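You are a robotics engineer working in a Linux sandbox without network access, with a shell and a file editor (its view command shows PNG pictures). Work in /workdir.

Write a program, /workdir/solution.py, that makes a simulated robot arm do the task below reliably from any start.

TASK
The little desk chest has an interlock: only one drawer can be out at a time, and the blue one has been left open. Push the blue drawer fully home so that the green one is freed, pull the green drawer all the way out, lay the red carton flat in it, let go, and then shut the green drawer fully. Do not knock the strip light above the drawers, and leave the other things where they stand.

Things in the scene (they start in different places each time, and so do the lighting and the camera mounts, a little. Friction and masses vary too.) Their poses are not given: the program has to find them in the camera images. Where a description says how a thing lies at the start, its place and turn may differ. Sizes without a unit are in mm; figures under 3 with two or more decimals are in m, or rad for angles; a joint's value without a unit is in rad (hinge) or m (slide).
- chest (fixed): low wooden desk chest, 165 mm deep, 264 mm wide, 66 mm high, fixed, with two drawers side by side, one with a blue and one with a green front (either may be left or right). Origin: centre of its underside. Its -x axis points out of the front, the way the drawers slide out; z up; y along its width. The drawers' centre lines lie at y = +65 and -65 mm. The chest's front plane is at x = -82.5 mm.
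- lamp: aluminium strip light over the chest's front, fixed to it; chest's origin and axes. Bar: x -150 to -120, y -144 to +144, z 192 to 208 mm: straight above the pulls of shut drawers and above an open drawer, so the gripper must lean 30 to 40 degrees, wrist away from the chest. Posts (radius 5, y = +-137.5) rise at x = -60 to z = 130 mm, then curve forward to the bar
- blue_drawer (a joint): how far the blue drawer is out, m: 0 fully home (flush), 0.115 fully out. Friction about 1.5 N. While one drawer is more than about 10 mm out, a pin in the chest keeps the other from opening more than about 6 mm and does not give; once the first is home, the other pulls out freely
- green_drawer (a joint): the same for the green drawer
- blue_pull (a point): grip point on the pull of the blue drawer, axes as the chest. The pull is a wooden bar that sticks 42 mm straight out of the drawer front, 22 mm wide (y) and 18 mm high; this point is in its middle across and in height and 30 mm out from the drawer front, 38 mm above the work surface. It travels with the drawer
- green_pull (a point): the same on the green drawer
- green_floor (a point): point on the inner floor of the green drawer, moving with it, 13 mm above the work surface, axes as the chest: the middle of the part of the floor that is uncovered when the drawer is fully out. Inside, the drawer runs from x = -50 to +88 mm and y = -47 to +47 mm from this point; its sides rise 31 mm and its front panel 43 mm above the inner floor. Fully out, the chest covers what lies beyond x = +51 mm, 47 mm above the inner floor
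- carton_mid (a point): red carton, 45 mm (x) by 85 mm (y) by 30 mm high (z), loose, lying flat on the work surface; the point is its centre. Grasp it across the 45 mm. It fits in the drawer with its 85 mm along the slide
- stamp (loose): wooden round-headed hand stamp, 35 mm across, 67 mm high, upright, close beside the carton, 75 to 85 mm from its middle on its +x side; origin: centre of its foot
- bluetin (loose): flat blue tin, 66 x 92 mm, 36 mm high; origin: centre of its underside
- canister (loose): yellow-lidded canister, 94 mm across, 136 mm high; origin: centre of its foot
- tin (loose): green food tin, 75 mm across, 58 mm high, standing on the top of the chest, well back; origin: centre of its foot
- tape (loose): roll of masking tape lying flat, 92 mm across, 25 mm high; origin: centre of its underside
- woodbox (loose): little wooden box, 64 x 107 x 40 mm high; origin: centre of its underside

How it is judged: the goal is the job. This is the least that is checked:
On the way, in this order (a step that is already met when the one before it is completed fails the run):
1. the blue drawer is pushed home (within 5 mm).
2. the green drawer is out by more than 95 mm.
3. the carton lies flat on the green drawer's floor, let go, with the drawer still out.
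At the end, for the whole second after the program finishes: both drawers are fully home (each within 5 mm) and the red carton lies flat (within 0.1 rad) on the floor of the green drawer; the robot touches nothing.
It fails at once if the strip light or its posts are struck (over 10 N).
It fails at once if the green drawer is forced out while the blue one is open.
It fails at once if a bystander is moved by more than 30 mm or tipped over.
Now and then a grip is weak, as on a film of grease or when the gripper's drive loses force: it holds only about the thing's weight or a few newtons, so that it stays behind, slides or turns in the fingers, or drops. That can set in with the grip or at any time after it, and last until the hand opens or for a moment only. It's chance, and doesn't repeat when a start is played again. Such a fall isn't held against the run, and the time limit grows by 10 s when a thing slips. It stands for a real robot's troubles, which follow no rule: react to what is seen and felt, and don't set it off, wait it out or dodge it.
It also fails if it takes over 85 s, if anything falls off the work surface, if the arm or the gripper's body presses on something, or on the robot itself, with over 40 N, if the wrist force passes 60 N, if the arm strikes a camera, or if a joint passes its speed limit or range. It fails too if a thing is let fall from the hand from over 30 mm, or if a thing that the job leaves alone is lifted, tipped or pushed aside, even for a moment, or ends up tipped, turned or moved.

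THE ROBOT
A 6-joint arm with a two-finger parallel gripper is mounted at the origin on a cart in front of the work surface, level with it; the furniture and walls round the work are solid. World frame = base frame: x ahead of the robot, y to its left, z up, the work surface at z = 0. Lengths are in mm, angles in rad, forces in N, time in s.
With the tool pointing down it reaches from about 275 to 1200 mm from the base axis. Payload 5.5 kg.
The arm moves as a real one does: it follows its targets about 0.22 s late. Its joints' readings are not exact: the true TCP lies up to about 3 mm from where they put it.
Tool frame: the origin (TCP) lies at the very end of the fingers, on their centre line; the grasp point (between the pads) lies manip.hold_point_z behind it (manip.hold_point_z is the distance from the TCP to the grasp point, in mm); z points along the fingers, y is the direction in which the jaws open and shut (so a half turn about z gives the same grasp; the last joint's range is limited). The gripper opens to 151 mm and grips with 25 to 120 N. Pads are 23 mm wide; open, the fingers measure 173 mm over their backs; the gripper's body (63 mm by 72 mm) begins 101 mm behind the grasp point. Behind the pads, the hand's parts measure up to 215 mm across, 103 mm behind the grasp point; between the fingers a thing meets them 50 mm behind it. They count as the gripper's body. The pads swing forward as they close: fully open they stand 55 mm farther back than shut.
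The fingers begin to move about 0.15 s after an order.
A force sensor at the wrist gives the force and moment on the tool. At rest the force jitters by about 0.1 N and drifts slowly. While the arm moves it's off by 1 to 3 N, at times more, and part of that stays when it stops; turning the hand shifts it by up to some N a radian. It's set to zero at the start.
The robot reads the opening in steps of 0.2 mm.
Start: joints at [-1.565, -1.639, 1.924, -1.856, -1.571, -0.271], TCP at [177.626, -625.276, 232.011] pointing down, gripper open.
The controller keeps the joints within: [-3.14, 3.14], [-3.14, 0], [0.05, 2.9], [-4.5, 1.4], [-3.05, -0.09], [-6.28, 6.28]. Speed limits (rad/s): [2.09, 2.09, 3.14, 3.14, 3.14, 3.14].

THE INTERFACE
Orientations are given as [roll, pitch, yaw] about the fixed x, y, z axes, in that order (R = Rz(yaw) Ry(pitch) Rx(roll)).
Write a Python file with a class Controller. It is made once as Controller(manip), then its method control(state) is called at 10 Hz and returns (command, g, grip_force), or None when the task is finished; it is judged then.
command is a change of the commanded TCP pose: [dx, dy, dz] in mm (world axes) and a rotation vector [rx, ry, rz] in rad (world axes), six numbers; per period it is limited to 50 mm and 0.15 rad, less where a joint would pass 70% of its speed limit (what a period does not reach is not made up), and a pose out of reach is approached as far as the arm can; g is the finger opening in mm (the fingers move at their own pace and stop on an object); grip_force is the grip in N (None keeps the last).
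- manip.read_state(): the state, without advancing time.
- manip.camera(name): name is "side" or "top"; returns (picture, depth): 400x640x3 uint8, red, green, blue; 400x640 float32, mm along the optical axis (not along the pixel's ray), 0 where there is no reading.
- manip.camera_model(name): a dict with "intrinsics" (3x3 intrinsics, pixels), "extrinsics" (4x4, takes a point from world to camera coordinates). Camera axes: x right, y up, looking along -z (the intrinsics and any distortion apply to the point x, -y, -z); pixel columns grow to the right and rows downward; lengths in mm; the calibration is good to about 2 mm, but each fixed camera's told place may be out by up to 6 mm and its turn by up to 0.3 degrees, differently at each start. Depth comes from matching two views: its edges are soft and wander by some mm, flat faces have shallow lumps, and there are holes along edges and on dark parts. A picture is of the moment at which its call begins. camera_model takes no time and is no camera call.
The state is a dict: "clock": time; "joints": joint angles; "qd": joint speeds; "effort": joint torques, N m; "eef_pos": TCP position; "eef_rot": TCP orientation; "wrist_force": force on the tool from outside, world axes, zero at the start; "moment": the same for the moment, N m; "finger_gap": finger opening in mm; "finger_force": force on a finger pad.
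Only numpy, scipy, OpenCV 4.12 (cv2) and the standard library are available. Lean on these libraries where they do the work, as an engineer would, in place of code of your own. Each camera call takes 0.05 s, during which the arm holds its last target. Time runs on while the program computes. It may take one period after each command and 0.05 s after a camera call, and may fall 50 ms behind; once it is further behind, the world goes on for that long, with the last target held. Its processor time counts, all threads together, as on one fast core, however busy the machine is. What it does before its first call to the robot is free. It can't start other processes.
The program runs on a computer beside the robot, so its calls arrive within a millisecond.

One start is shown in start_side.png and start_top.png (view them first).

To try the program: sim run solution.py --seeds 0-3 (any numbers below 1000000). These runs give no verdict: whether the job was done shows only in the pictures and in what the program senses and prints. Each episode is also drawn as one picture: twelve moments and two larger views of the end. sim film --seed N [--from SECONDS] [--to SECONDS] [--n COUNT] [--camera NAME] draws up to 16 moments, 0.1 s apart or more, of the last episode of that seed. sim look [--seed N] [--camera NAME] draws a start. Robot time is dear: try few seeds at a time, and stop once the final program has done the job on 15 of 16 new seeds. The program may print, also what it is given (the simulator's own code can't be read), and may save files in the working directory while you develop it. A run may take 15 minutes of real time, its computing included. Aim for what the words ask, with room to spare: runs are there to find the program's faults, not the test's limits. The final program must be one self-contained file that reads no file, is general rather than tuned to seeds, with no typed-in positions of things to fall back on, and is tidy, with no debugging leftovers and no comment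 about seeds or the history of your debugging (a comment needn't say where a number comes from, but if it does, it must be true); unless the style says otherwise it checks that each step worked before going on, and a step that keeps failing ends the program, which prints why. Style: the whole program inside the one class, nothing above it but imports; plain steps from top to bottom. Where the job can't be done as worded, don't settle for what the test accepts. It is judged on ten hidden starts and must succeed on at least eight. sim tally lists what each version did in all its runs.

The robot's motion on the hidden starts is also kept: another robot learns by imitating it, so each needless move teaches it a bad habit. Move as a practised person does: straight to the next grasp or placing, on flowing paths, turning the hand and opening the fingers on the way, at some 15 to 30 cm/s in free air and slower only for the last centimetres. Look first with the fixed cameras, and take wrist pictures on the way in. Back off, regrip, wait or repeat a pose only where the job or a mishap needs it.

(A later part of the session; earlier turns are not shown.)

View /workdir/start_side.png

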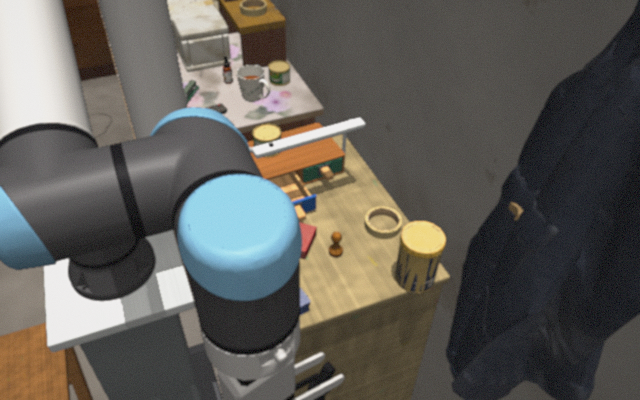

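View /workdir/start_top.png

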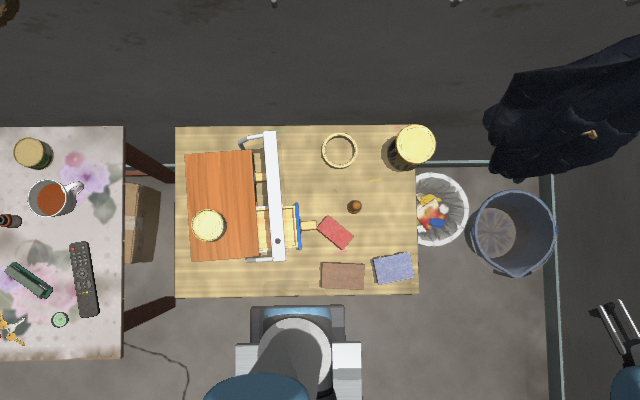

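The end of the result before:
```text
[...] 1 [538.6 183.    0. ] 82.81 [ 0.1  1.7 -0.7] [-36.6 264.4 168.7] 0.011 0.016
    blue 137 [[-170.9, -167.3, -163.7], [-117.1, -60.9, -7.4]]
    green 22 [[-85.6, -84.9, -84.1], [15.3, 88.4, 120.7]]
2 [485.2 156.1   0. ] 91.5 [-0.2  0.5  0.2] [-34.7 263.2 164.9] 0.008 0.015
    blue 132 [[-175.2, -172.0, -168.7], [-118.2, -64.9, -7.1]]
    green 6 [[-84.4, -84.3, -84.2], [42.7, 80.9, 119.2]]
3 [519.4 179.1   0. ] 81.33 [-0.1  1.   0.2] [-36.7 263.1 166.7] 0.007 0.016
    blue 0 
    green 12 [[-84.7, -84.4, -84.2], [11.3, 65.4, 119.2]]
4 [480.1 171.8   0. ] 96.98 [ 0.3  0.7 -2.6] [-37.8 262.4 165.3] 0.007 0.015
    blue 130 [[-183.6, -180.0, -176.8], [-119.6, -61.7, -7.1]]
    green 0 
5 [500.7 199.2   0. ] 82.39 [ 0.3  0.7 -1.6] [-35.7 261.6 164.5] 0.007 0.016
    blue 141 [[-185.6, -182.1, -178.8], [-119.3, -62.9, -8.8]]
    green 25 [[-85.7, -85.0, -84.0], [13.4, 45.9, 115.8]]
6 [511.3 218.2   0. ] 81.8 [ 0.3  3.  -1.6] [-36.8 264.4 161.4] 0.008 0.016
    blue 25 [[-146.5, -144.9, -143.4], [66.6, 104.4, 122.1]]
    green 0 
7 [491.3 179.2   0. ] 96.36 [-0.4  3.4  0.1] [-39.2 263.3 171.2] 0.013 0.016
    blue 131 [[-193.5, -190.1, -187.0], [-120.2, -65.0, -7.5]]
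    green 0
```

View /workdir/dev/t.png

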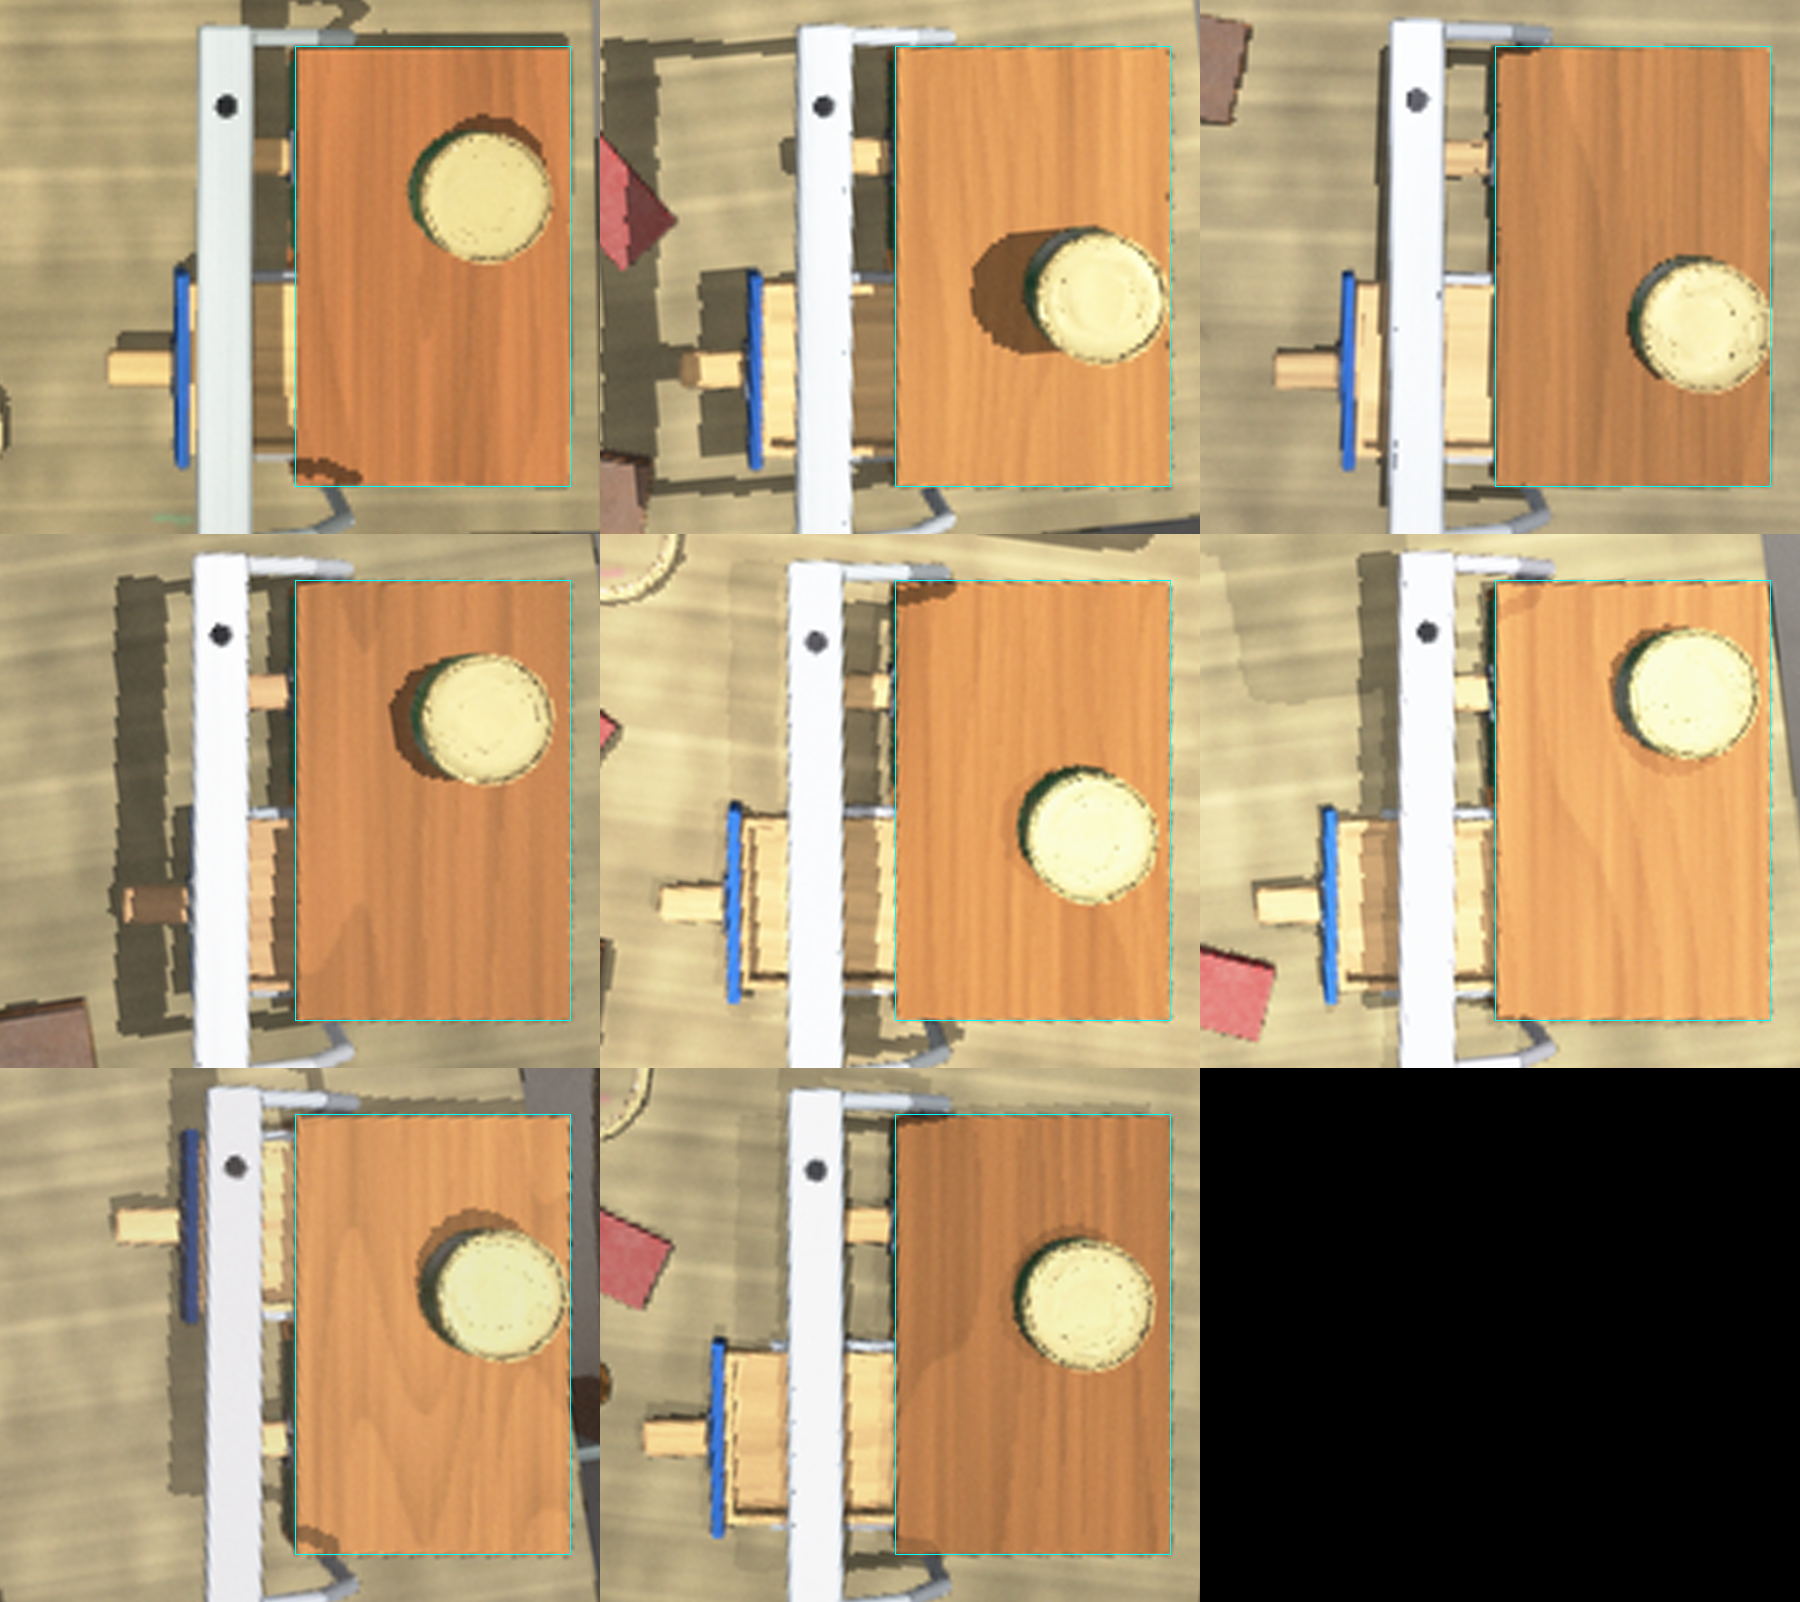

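```bash
cd /workdir/dev; cat base.py > p1.py; cat >> p1.py <<'E'
import pickle
class Controller(Base):
    def control(s,st):
        r=Base.control(s,st)
        f=st['wrist_force']@s.axes
        if s.log: print('%.1f'%st['clock'],s.tag,'cmd',s.local(s.pos).round(1),'act',s.local(st['eef_pos']).round(1),'F',f.round(1),'gap %.1f/%.1f ff %.1f'%(st['finger_gap'],s.gap,st['finger_force']))
        return r
    def snap(s):
        s.snaps.append((s.state,[(s.manip.camera(c),s.manip.camera_model(c)) for c in('top','side')],s.origin,s.axes))
        pickle.dump(s.snaps,open('/workdir/dev/snaps.pkl','wb'))
    def run(s):
        s.log=False;s.snaps=[];s.tag=''
        s.pos=s.state['eef_pos'];s.rot=Rotation.from_euler('xyz',s.state['eef_rot']);s.gap=151;s.grip=25
        s.look();s.find_chest();p=s.panel('blue');y=65*np.sign(np.median(p[:,1]));x=np.median(p[:,0])-4
        R=s.hand(s.axes);W=s.world
        yield from s.move((W(x-60,y,110),R,280,55),(W(x-25,y,32),R,150,55))
        s.log=True
        yield from s.wait(6);s.snap()
        yield from s.move((W(-105,y,32),R,100,55))
        f=lambda:s.state['wrist_force']@s.axes
        f0=f()
        yield from s.move((W(-70,y,32),R,10,55),until=lambda:f()[0]<f0[0]-6)
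        yield from s.wait(5);s.snap()
        h=s.local(s.state['eef_pos'])[0]
        yield from s.move((W(h-55,y,36),R,150,55),(W(h-55,-y,36),R,200,55),(W(h-12,-y,26),R,100,55))
        yield from s.wait(3)
        f0=f()
        for g in np.arange(50,10,-1.5):
            s.gap=g
            yield from s.wait(1)
            if abs(f()[1]-f0[1])>25:break
        yield from s.wait(5);s.snap()
        s.gap=55
        yield from s.wait(8)
        yield from s.move((W(h-100,-y,120),R,100,55))
        yield from s.wait(4);s.snap()
E
cd ..; sim run dev/p1.py --seeds 2; ls pics
```

```text
seed 2: ran (17.85 s)
  peaks (forces smoothed over 0.04 s; joint_speed as a share of its limit): {'wrist_N': 38.04, 'joint_speed': 0.16}
  printed:
    3.6  cmd [-196.3  -65.    32. ] act [-198.5  -64.9   36.8] F [-0.3 -0.1 -0.6] gap 54.9/55.0 ff 0.0
    3.8  cmd [-196.3  -65.    32. ] act [-197.2  -64.9   34.1] F [ 0.   0.2 -0.1] gap 54.9/55.0 ff 0.0
    3.9  cmd [-196.3  -65.    32. ] act [-196.7  -64.9   32.9] F [-0.   0.2  0.3] gap 54.9/55.0 ff 0.0
    4.0  cmd [-196.3  -65.    32. ] act [-196.4  -65.    32.4] F [-0.  -0.   0.2] gap 54.9/55.0 ff 0.0
    4.0  cmd [-196.3  -65.    32. ] act [-196.3  -65.    32.2] F [-0.3 -0.2  0. ] gap 54.9/55.0 ff 0.0
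    4.2  cmd [-196.3  -65.    32. ] act [-196.3  -65.    32.1] F [-0.2  0.   0.1] gap 54.9/55.0 ff 0.0
    4.2  cmd [-194.8  -65.    32. ] act [-196.3  -65.    32. ] F [-0.2 -0.   0. ] gap 54.9/55.0 ff 0.0
    4.5  cmd [-191.  -65.   32.] act [-196.2  -65.    32. ] F [-0.2 -0.1  0.2] gap 54.9/55.0 ff 0.0
    4.5  cmd [-184.8  -65.    32. ] act [-195.6  -65.    32. ] F [-0.4 -0.   0.1] gap 54.9/55.0 ff 0.0
    4.7  cmd [-176.3  -65.    32. ] act [-193.7  -65.    32. ] F [-0.8 -0.1  0.2] gap 54.9/55.0 ff 0.0
    4.8  cmd [-166.3  -65.    32. ] act [-189.9  -65.1   32. ] F [-0.6 -0.2 -0.1] gap 54.9/55.0 ff 0.0
    4.8  cmd [-156.3  -65.    32. ] act [-184.   -65.1   32. ] F [-0.2 -0.1 -0.4] gap 54.9/55.0 ff 0.0
    5.0  cmd [-146.3  -65.    32. ] act [-176.2  -65.2   32. ] F [-2.8 -0.2 -0.3] gap 54.9/55.0 ff 0.6
    5.0  cmd [-136.3  -65.    32. ] act [-167.2  -65.2   32. ] F [-2.2  1.  -0.1] gap 54.9/55.0 ff 0.9
    5.2  cmd [-126.3  -65.    32. ] act [-157.7  -65.2   32. ] F [-2.7  0.9  0. ] gap 54.9/55.0 ff 0.9
    5.2  cmd [-117.4  -65.    32. ] act [-147.8  -65.2   32. ] F [-1.8  0.2  0.4] gap 54.9/55.0 ff 0.9
    5.3  cmd [-110.9  -65.    32. ] act [-138.   -65.2   32. ] F [-1.9  0.7  0.1] gap 54.9/55.0 ff 0.9
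    5.5  cmd [-106.8  -65.    32. ] act [-128.5  -65.2   32. ] F [-2.1  0.7  0.2] gap 54.9/55.0 ff 0.9
    5.5  cmd [-105.1  -65.    32. ] act [-120.2  -65.2   32. ] F [-1.5  0.7  0.3] gap 54.9/55.0 ff 0.9
    5.7  cmd [-105.  -65.   32.] act [-113.8  -65.1   32. ] F [-1.2  0.2 -0.1] gap 54.9/55.0 ff 0.8
    5.8  cmd [-105.  -65.   32.] act [-109.4  -65.1   32. ] F [-1.6 -0.2  0. ] gap 54.9/55.0 ff 0.8
    5.8  cmd [-104.9  -65.    32. ] act [-107.1  -65.1   32. ] F [-1.8  0.   0.1] gap 54.9/55.0 ff 0.8
    6.0  cmd [-104.5  -65.    32. ] act [-105.9  -65.1   32. ] F [-1.6  0.1 -0.1] gap 54.9/55.0 ff 0.8
    6.0  cmd [-103.9  -65.    32. ] act [-105.4  -65.1   32. ] F [-1.6  0.3  0.1] gap 54.9/55.0 ff 0.8
    6.2  cmd [-103.  -65.   32.] act [-105.   -65.1   32. ] F [-1.5  0.  -0.1] gap 54.9/55.0 ff 0.8
    6.2  cmd [-102.  -65.   32.] act [-104.5  -65.1   32. ] F [-2.  -0.1 -0.1] gap 54.9/55.0 ff 0.8
    6.3  cmd [-101.  -65.   32.] act [-103.9  -65.1   32. ] F [-1.6  0.  -0. ] gap 54.9/55.0 ff 0.8
    6.5  cmd [-100.  -65.   32.] act [-103.1  -65.1   32. ] F [-1.8 -0.1  0.1] gap 54.9/55.0 ff 0.8
    6.5  cmd [-99. -65.  32.] act [-102.2  -65.1   32. ] F [-1.8 -0.1 -0.1] gap 54.9/55.0 ff 0.8
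    6.7  cmd [-98. -65.  32.] act [-101.3  -65.1   32. ] F [-1.9  0.1 -0.3] gap 54.9/55.0 ff 0.8
    6.8  cmd [-97. -65.  32.] act [-100.3  -65.1   32. ] F [-1.6 -0.3 -0.1] gap 54.9/55.0 ff 0.8
    6.8  cmd [-96. -65.  32.] act [-99.3 -65.1  32. ] F [-1.8 -0.2  0.1] gap 54.9/55.0 ff 0.8
    7.0  cmd [-95. -65.  32.] act [-98.3 -65.1  32. ] F [-1.7 -0.  -0.1] gap 54.9/55.0 ff 0.8
    7.0  cmd [-94. -65.  32.] act [-97.3 -65.1  32. ] F [-1.7  0.1  0. ] gap 54.9/55.0 ff 0.8
    7.2  cmd [-93. -65.  32.] act [-96.3 -65.1  32. ] F [-1.7 -0.1  0.2] gap 54.9/55.0 ff 0.8
    7.2  cmd [-92. -65.  32.] act [-95.3 -65.1  32. ] F [-1.9  0.3  0. ] gap 54.9/55.0 ff 0.8
    7.3  cmd [-91. -65.  32.] act [-94.3 -65.1  32. ] F [-1.6  0.4 -0.1] gap 54.9/55.0 ff 0.8
    7.5  cmd [-90. -65.  32.] act [-93.3 -65.1  32. ] F [-1.8  0.1 -0.1] gap 54.9/55.0 ff 0.8
    7.5  cmd [-89. -65.  32.] act [-92.3 -65.1  32. ] F [-1.8  0.   0.1] gap 54.9/55.0 ff 0.8
    7.7  cmd [-88. -65.  32.] act [-91.3 -65.1  32. ] F [-2.   0.2 -0. ] gap 54.9/55.0 ff 0.8
    7.8  cmd [-87. -65.  32.] act [-90.3 -65.   32. ] F [-1.8  0.1 -0.3] gap 54.9/55.0 ff 0.8
    7.8  cmd [-87. -65.  32.] act [-89.7 -65.2  32. ] F [-12.4   2.8   2.3] gap 54.9/55.0 ff 6.1
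    8.0  cmd [-87. -65.  32.] act [-89.4 -65.4  31.9] F [-21.9   6.5   5.6] gap 55.1/55.0 ff 10.8
    8.1  cmd [-87. -65.  32.] act [-89.2 -65.4  31.9] F [-27.5   8.9   8. ] gap 55.1/55.0 ff 13.7
    8.2  cmd [-87. -65.  32.] act [-89.2 -65.5  31.9] F [-30.1  10.1   9.1] gap 55.1/55.0 ff 14.9
    8.2  cmd [-87. -65.  32.] act [-89.1 -65.5  31.9] F [-31.1  10.8   9.5] gap 55.1/55.0 ff 15.5
    8.3  cmd [-89.1 -65.   32.1] act [-89.1 -65.5  31.9] F [-31.6  11.    9.7] gap 55.1/55.0 ff 15.7
    8.6  cmd [-94.8 -65.   32.5] act [-89.2 -65.5  31.9] F [-30.2  10.5   8.9] gap 55.1/55.0 ff 15.0
    8.7  cmd [-104.1  -65.    33.2] act [-89.6 -65.3  32. ] F [-16.8   5.6   2.7] gap 55.1/55.0 ff 8.3
    8.8  cmd [-116.8  -64.8   34.1] act [-91.2 -65.   32.3] F [ 0.7 -0.3 -0.6] gap 54.9/55.0 ff 0.0
    8.8  cmd [-129.   -61.1   34.9] act [-96.6 -65.   32.6] F [0.5 0.3 0.1] gap 54.9/55.0 ff 0.0
    8.9  cmd [-137.6  -52.6   35.5] act [-105.4  -64.9   33.3] F [ 0.2  0.3 -0.4] gap 54.9/55.0 ff 0.0
    9.1  cmd [-142.6  -39.4   35.9] act [-116.   -63.4   34. ] F [-0.6 -0.6  0.2] gap 54.9/55.0 ff 0.0
    9.2  cmd [-144.1  -21.3   36. ] act [-126.3  -59.    34.7] F [-1.1 -1.5 -0.4] gap 54.9/55.0 ff 0.0
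    9.2  cmd [-144.1   -1.3   36. ] act [-134.4  -50.5   35.3] F [-0.1 -1.  -0.3] gap 54.9/55.0 ff 0.0
    9.3  cmd [-144.1   18.7   36. ] act [-139.8  -37.8   35.8] F [-0.3 -1.3  0.6] gap 54.9/55.0 ff 0.0
    9.4  cmd [-143.4   37.2   35.8] act [-142.7  -21.4   36.1] F [-0.2 -0.9  0.2] gap 54.9/55.0 ff 0.0
    9.6  cmd [-140.4   51.1   35.1] act [-144.    -3.1   36.3] F [-0.3 -0.9 -0.7] gap 54.9/55.0 ff 0.0
    9.7  cmd [-135.1   60.2   33.9] act [-144.1   15.6   36.4] F [-1.2 -0.6  0.3] gap 54.9/55.0 ff 0.0
    9.8  cmd [-127.5   64.6   32.1] act [-142.8   32.4   36. ] F [-1.   0.  -0.3] gap 54.9/55.0 ff 0.0
    9.8  cmd [-118.1   65.    30. ] act [-139.6   45.8   35.2] F [-0.4  0.6 -0.1] gap 54.9/55.0 ff 0.0
    9.9  cmd [-110.4   65.    28.2] act [-134.3   55.1   33.9] F [-0.9  0.7 -0.1] gap 54.9/55.0 ff 0.0
    10.1  cmd [-105.    65.    26.9] act [-127.2   60.4   32.2] F [-0.2  0.4  0.5] gap 54.9/55.0 ff 0.0
    10.2  cmd [-101.9   65.    26.2] act [-119.6   62.9   30.4] F [-0.1  0.4 -0.4] gap 54.9/55.0 ff 0.0
    10.2  cmd [-101.1   65.    26. ] act [-112.7   64.1   28.7] F [-0.6  0.  -0.1] gap 54.9/55.0 ff 0.0
    10.3  cmd [-101.1   65.    26. ] act [-107.4   64.7   27.4] F [ 0.1  0.1 -0.3] gap 54.9/55.0 ff 0.0
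    10.4  cmd [-101.1   65.    26. ] act [-104.1   64.9   26.7] F [ 0.1  0.1 -0.2] gap 54.9/55.0 ff 0.0
    10.6  cmd [-101.1   65.    26. ] act [-102.4   65.    26.3] F [ 0.  -0.  -0.2] gap 54.9/55.0 ff 0.0
    10.7  cmd [-101.1   65.    26. ] act [-101.7   65.    26.1] F [-0.1 -0.2 -0.2] gap 54.9/55.0 ff 0.0
    10.8  cmd [-101.1   65.    26. ] act [-101.4   65.    26.1] F [-0.1 -0.2 -0.2] gap 54.9/50.0 ff 0.0
    10.8  cmd [-101.1   65.    26. ] act [-101.2   65.    26. ] F [-0.3 -0.1 -0.1] gap 54.9/48.5 ff 0.0
    10.9  cmd [-101.1   65.    26. ] act [-101.2   65.    26. ] F [-0.3 -0.1 -0.1] gap 50.5/47.0 ff 0.0
    11.1  cmd [-101.1   65.    26. ] act [-101.1   65.    26. ] F [-0.3 -0.1 -0.1] gap 48.6/45.5 ff 0.0
    11.2  cmd [-101.1   65.    26. ] act [-101.1   65.    26. ] F [-0.3 -0.1 -0.2] gap 47.0/44.0 ff 0.0
    11.2  cmd [-101.1   65.    26. ] act [-101.1   65.    26. ] F [-0.2 -0.  -0.2] gap 45.5/42.5 ff 0.0
    11.3  cmd [-101.1   65.    26. ] act [-101.1   65.    26. ] F [-0.3 -0.2 -0. ] gap 44.0/41.0 ff 0.0
    11.4  cmd [-101.1   65.    26. ] act [-101.1   65.    26. ] F [-0.4 -0.1 -0.2] gap 42.6/39.5 ff 0.0
    11.6  cmd [-101.1   65.    26. ] act [-101.1   65.    26. ] F [-0.2 -0.1 -0. ] gap 41.1/38.0 ff 0.0
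    11.7  cmd [-101.1   65.    26. ] act [-101.1   65.    26. ] F [-0.4 -0.   0. ] gap 39.6/36.5 ff 0.0
    11.8  cmd [-101.1   65.    26. ] act [-101.1   65.    26. ] F [-0.3 -0.2 -0.1] gap 38.0/35.0 ff 0.0
    11.8  cmd [-101.1   65.    26. ] act [-101.1   65.    26. ] F [-0.3 -0.1  0. ] gap 36.5/33.5 ff 0.0
    11.9  cmd [-101.1   65.    26. ] act [-101.1   65.    26. ] F [-0.3 -0.1  0. ] gap 35.1/32.0 ff 0.0
    12.1  cmd [-101.1   65.    26. ] act [-101.1   65.    26. ] F [-0.4 -0.2 -0. ] gap 33.6/30.5 ff 0.0
    12.2  cmd [-101.1   65.    26. ] act [-101.1   65.    26. ] F [-0.3 -0.1  0. ] gap 32.1/29.0 ff 0.0
    12.2  cmd [-101.1   65.    26. ] act [-101.1   65.    26. ] F [-0.3 -0.2 -0. ] gap 30.5/27.5 ff 0.0
    12.3  cmd [-101.1   65.    26. ] act [-101.1   65.    26. ] F [-0.4 -0.2 -0.1] gap 29.0/26.0 ff 0.0
    12.4  cmd [-101.1   65.    26. ] act [-101.1   65.1   26. ] F [-1.3  3.   1.6] gap 27.6/24.5 ff 1.5
    12.6  cmd [-101.1   65.    26. ] act [-101.1   65.6   25.8] F [-3.6  8.6  4.4] gap 26.1/23.0 ff 4.2
    12.7  cmd [-101.1   65.    26. ] act [-101.    66.1   25.6] F [-5.8 14.6  7.8] gap 24.8/21.5 ff 7.1
    12.8  cmd [-101.1   65.    26. ] act [-100.9   66.5   25.5] F [-8.  20.4 11.1] gap 23.4/20.0 ff 10.2
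    12.8  cmd [-101.1   65.    26. ] act [-100.9   67.    25.3] F [-10.7  27.1  16.1] gap 22.1/20.0 ff 13.6
    12.9  cmd [-101.1   65.    26. ] act [-100.9   67.1   25.3] F [-13.5  30.   20.1] gap 21.3/20.0 ff 23.1
    13.1  cmd [-101.1   65.    26. ] act [-100.9   67.1   25.3] F [-13.2  29.9  19.6] gap 21.3/20.0 ff 23.1
    13.2  cmd [-101.1   65.    26. ] act [-100.9   67.1   25.3] F [-13.2  29.9  19.6] gap 21.3/20.0 ff 23.1
    13.2  cmd [-101.1   65.    26. ] act [-100.9   67.1   25.3] F [-13.3  30.   19.7] gap 21.3/20.0 ff 23.1
    13.3  cmd [-101.1   65.    26. ] act [-100.9   67.1   25.3] F [-13.4  30.   19.5] gap 21.3/55.0 ff 23.1
    13.6  cmd [-101.1   65.    26. ] act [-100.9   67.1   25.3] F [-13.3  29.9  19.5] gap 21.3/55.0 ff 23.1
    13.7  cmd [-101.1   65.    26. ] act [-100.8   66.1   25.6] F [-0.4 -0.8  0.6] gap 27.6/55.0 ff 0.0
    13.8  cmd [-101.1   65.    26. ] act [-101.1   65.    26. ] F [-0.2 -0.  -0. ] gap 43.6/55.0 ff 0.0
    13.8  cmd [-101.1   65.    26. ] act [-101.1   65.    26. ] F [-0.3  0.  -0.1] gap 54.9/55.0 ff 0.0
    13.9  cmd [-101.1   65.    26. ] act [-101.1   65.    26. ] F [-0.2 -0.  -0.2] gap 54.9/55.0 ff 0.0
    14.1  cmd [-101.1   65.    26. ] act [-101.1   65.    26. ] F [-0.1 -0.2 -0.1] gap 54.9/55.0 ff 0.0
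    14.2  cmd [-101.1   65.    26. ] act [-101.1   65.    26. ] F [-0.2 -0.  -0.2] gap 54.9/55.0 ff 0.0
    14.2  cmd [-102.1   65.    27. ] act [-101.1   65.    26. ] F [-0.2 -0.1 -0.2] gap 54.9/55.0 ff 0.0
    14.3  cmd [-104.7   65.    29.8] act [-101.2   65.    26. ] F [-0.2  0.  -0.3] gap 54.9/55.0 ff 0.0
    14.4  cmd [-108.9   65.    34.3] act [-101.6   65.1   26.5] F [ 0.  -0.  -0.4] gap 54.9/55.0 ff 0.0
    14.6  cmd [-114.8   65.    40.6] act [-102.9   65.1   27.9] F [ 0.2  0.3 -0.7] gap 54.9/55.0 ff 0.0
    14.7  cmd [-121.6   65.    47.9] act [-105.5   65.1   30.6] F [ 0.5  0.2 -0.2] gap 54.9/55.0 ff 0.0
    14.8  cmd [-128.5   65.    55.2] act [-109.5   65.    35. ] F [ 0.2 -0.1 -0. ] gap 54.9/55.0 ff 0.0
    14.8  cmd [-135.3   65.    62.5] act [-114.9   65.    40.7] F [ 0.3 -0.  -0.7] gap 54.9/55.0 ff 0.0
    14.9  cmd [-142.1   65.    69.8] act [-121.1   64.9   47.2] F [-0.6  0.6 -0.1] gap 54.9/55.0 ff 0.0
    15.1  cmd [-149.    65.    77.1] act [-127.7   64.8   54.2] F [-0.2  0.1 -0. ] gap 54.9/55.0 ff 0.0
    15.2  cmd [-155.8   65.    84.4] act [-134.4   64.8   61.4] F [ 0.3 -0.   0.1] gap 54.9/55.0 ff 0.0
    15.2  cmd [-162.6   65.    91.7] act [-141.2   64.8   68.6] F [ 0.3  0.9 -0.5] gap 54.9/55.0 ff 0.0
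    15.3  cmd [-169.5   65.    99. ] act [-148.1   64.8   75.9] F [0.2 0.3 0.4] gap 54.9/55.0 ff 0.0
    15.4  cmd [-176.3   65.   106.3] act [-154.9   64.8   83.2] F [-0.3  0.   0.4] gap 54.9/55.0 ff 0.0
    15.6  cmd [-181.9   65.   112.3] act [-161.7   64.8   90.5] F [-0.   0.1  0. ] gap 54.9/55.0 ff 0.0
    15.7  cmd [-185.9   65.   116.6] act [-168.5   64.8   97.7] F [-0.  -0.4  0.1] gap 54.9/55.0 ff 0.0
    15.8  cmd [-188.3   65.   119.2] act [-174.8   64.8  104.5] F [0.2 0.2 0.5] gap 54.9/55.0 ff 0.0
    15.8  cmd [-189.1   65.   120. ] act [-180.2   64.8  110.3] F [-0.1  0.2  0.6] gap 54.9/55.0 ff 0.0
    15.9  cmd [-189.1   65.   120. ] act [-184.2   64.8  114.6] F [-0.4 -0.7  0.4] gap 54.9/55.0 ff 0.0
    16.1  cmd [-189.1   65.   120. ] act [-186.8   64.9  117.4] F [-0.3  0.1  0.2] gap 54.9/55.0 ff 0.0
    16.1  cmd [-189.1   65.   120. ] act [-188.1   64.9  118.9] F [-0.4  0.1 -0.2] gap 54.9/55.0 ff 0.0
    16.2  cmd [-189.1   65.   120. ] act [-188.7   65.   119.5] F [-0.2 -0.1 -0.1] gap 54.9/55.0 ff 0.0
    16.4  cmd [-189.1   65.   120. ] act [-188.9   65.   119.8] F [-0.1 -0.3 -0. ] gap 54.9/55.0 ff 0.0
    16.4  cmd [-189.1   65.   120. ] act [-189.1   65.   119.9] F [-0.1 -0.1 -0.2] gap 54.9/55.0 ff 0.0
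seed 2 drawn, picture: /workdir/pics/film_9_2.png
1 run
film_9_2.png
```

View /workdir/pics/film_9_2.png

```bash
cd /workdir/dev; cat > sn.py <<'E'
import pickle,cv2,numpy as np
S=pickle.load(open('snaps.pkl','rb'))
rows=[np.hstack([cv2.resize(s[1][c][0][0][100:320,160:460],None,fx=3,fy=3,interpolation=cv2.INTER_CUBIC) for c in(0,1)]) for s in S[:3]]
cv2.imwrite('t.png',np.vstack(rows)[...,::-1])
E
python3 sn.py
```

View /workdir/dev/t.png

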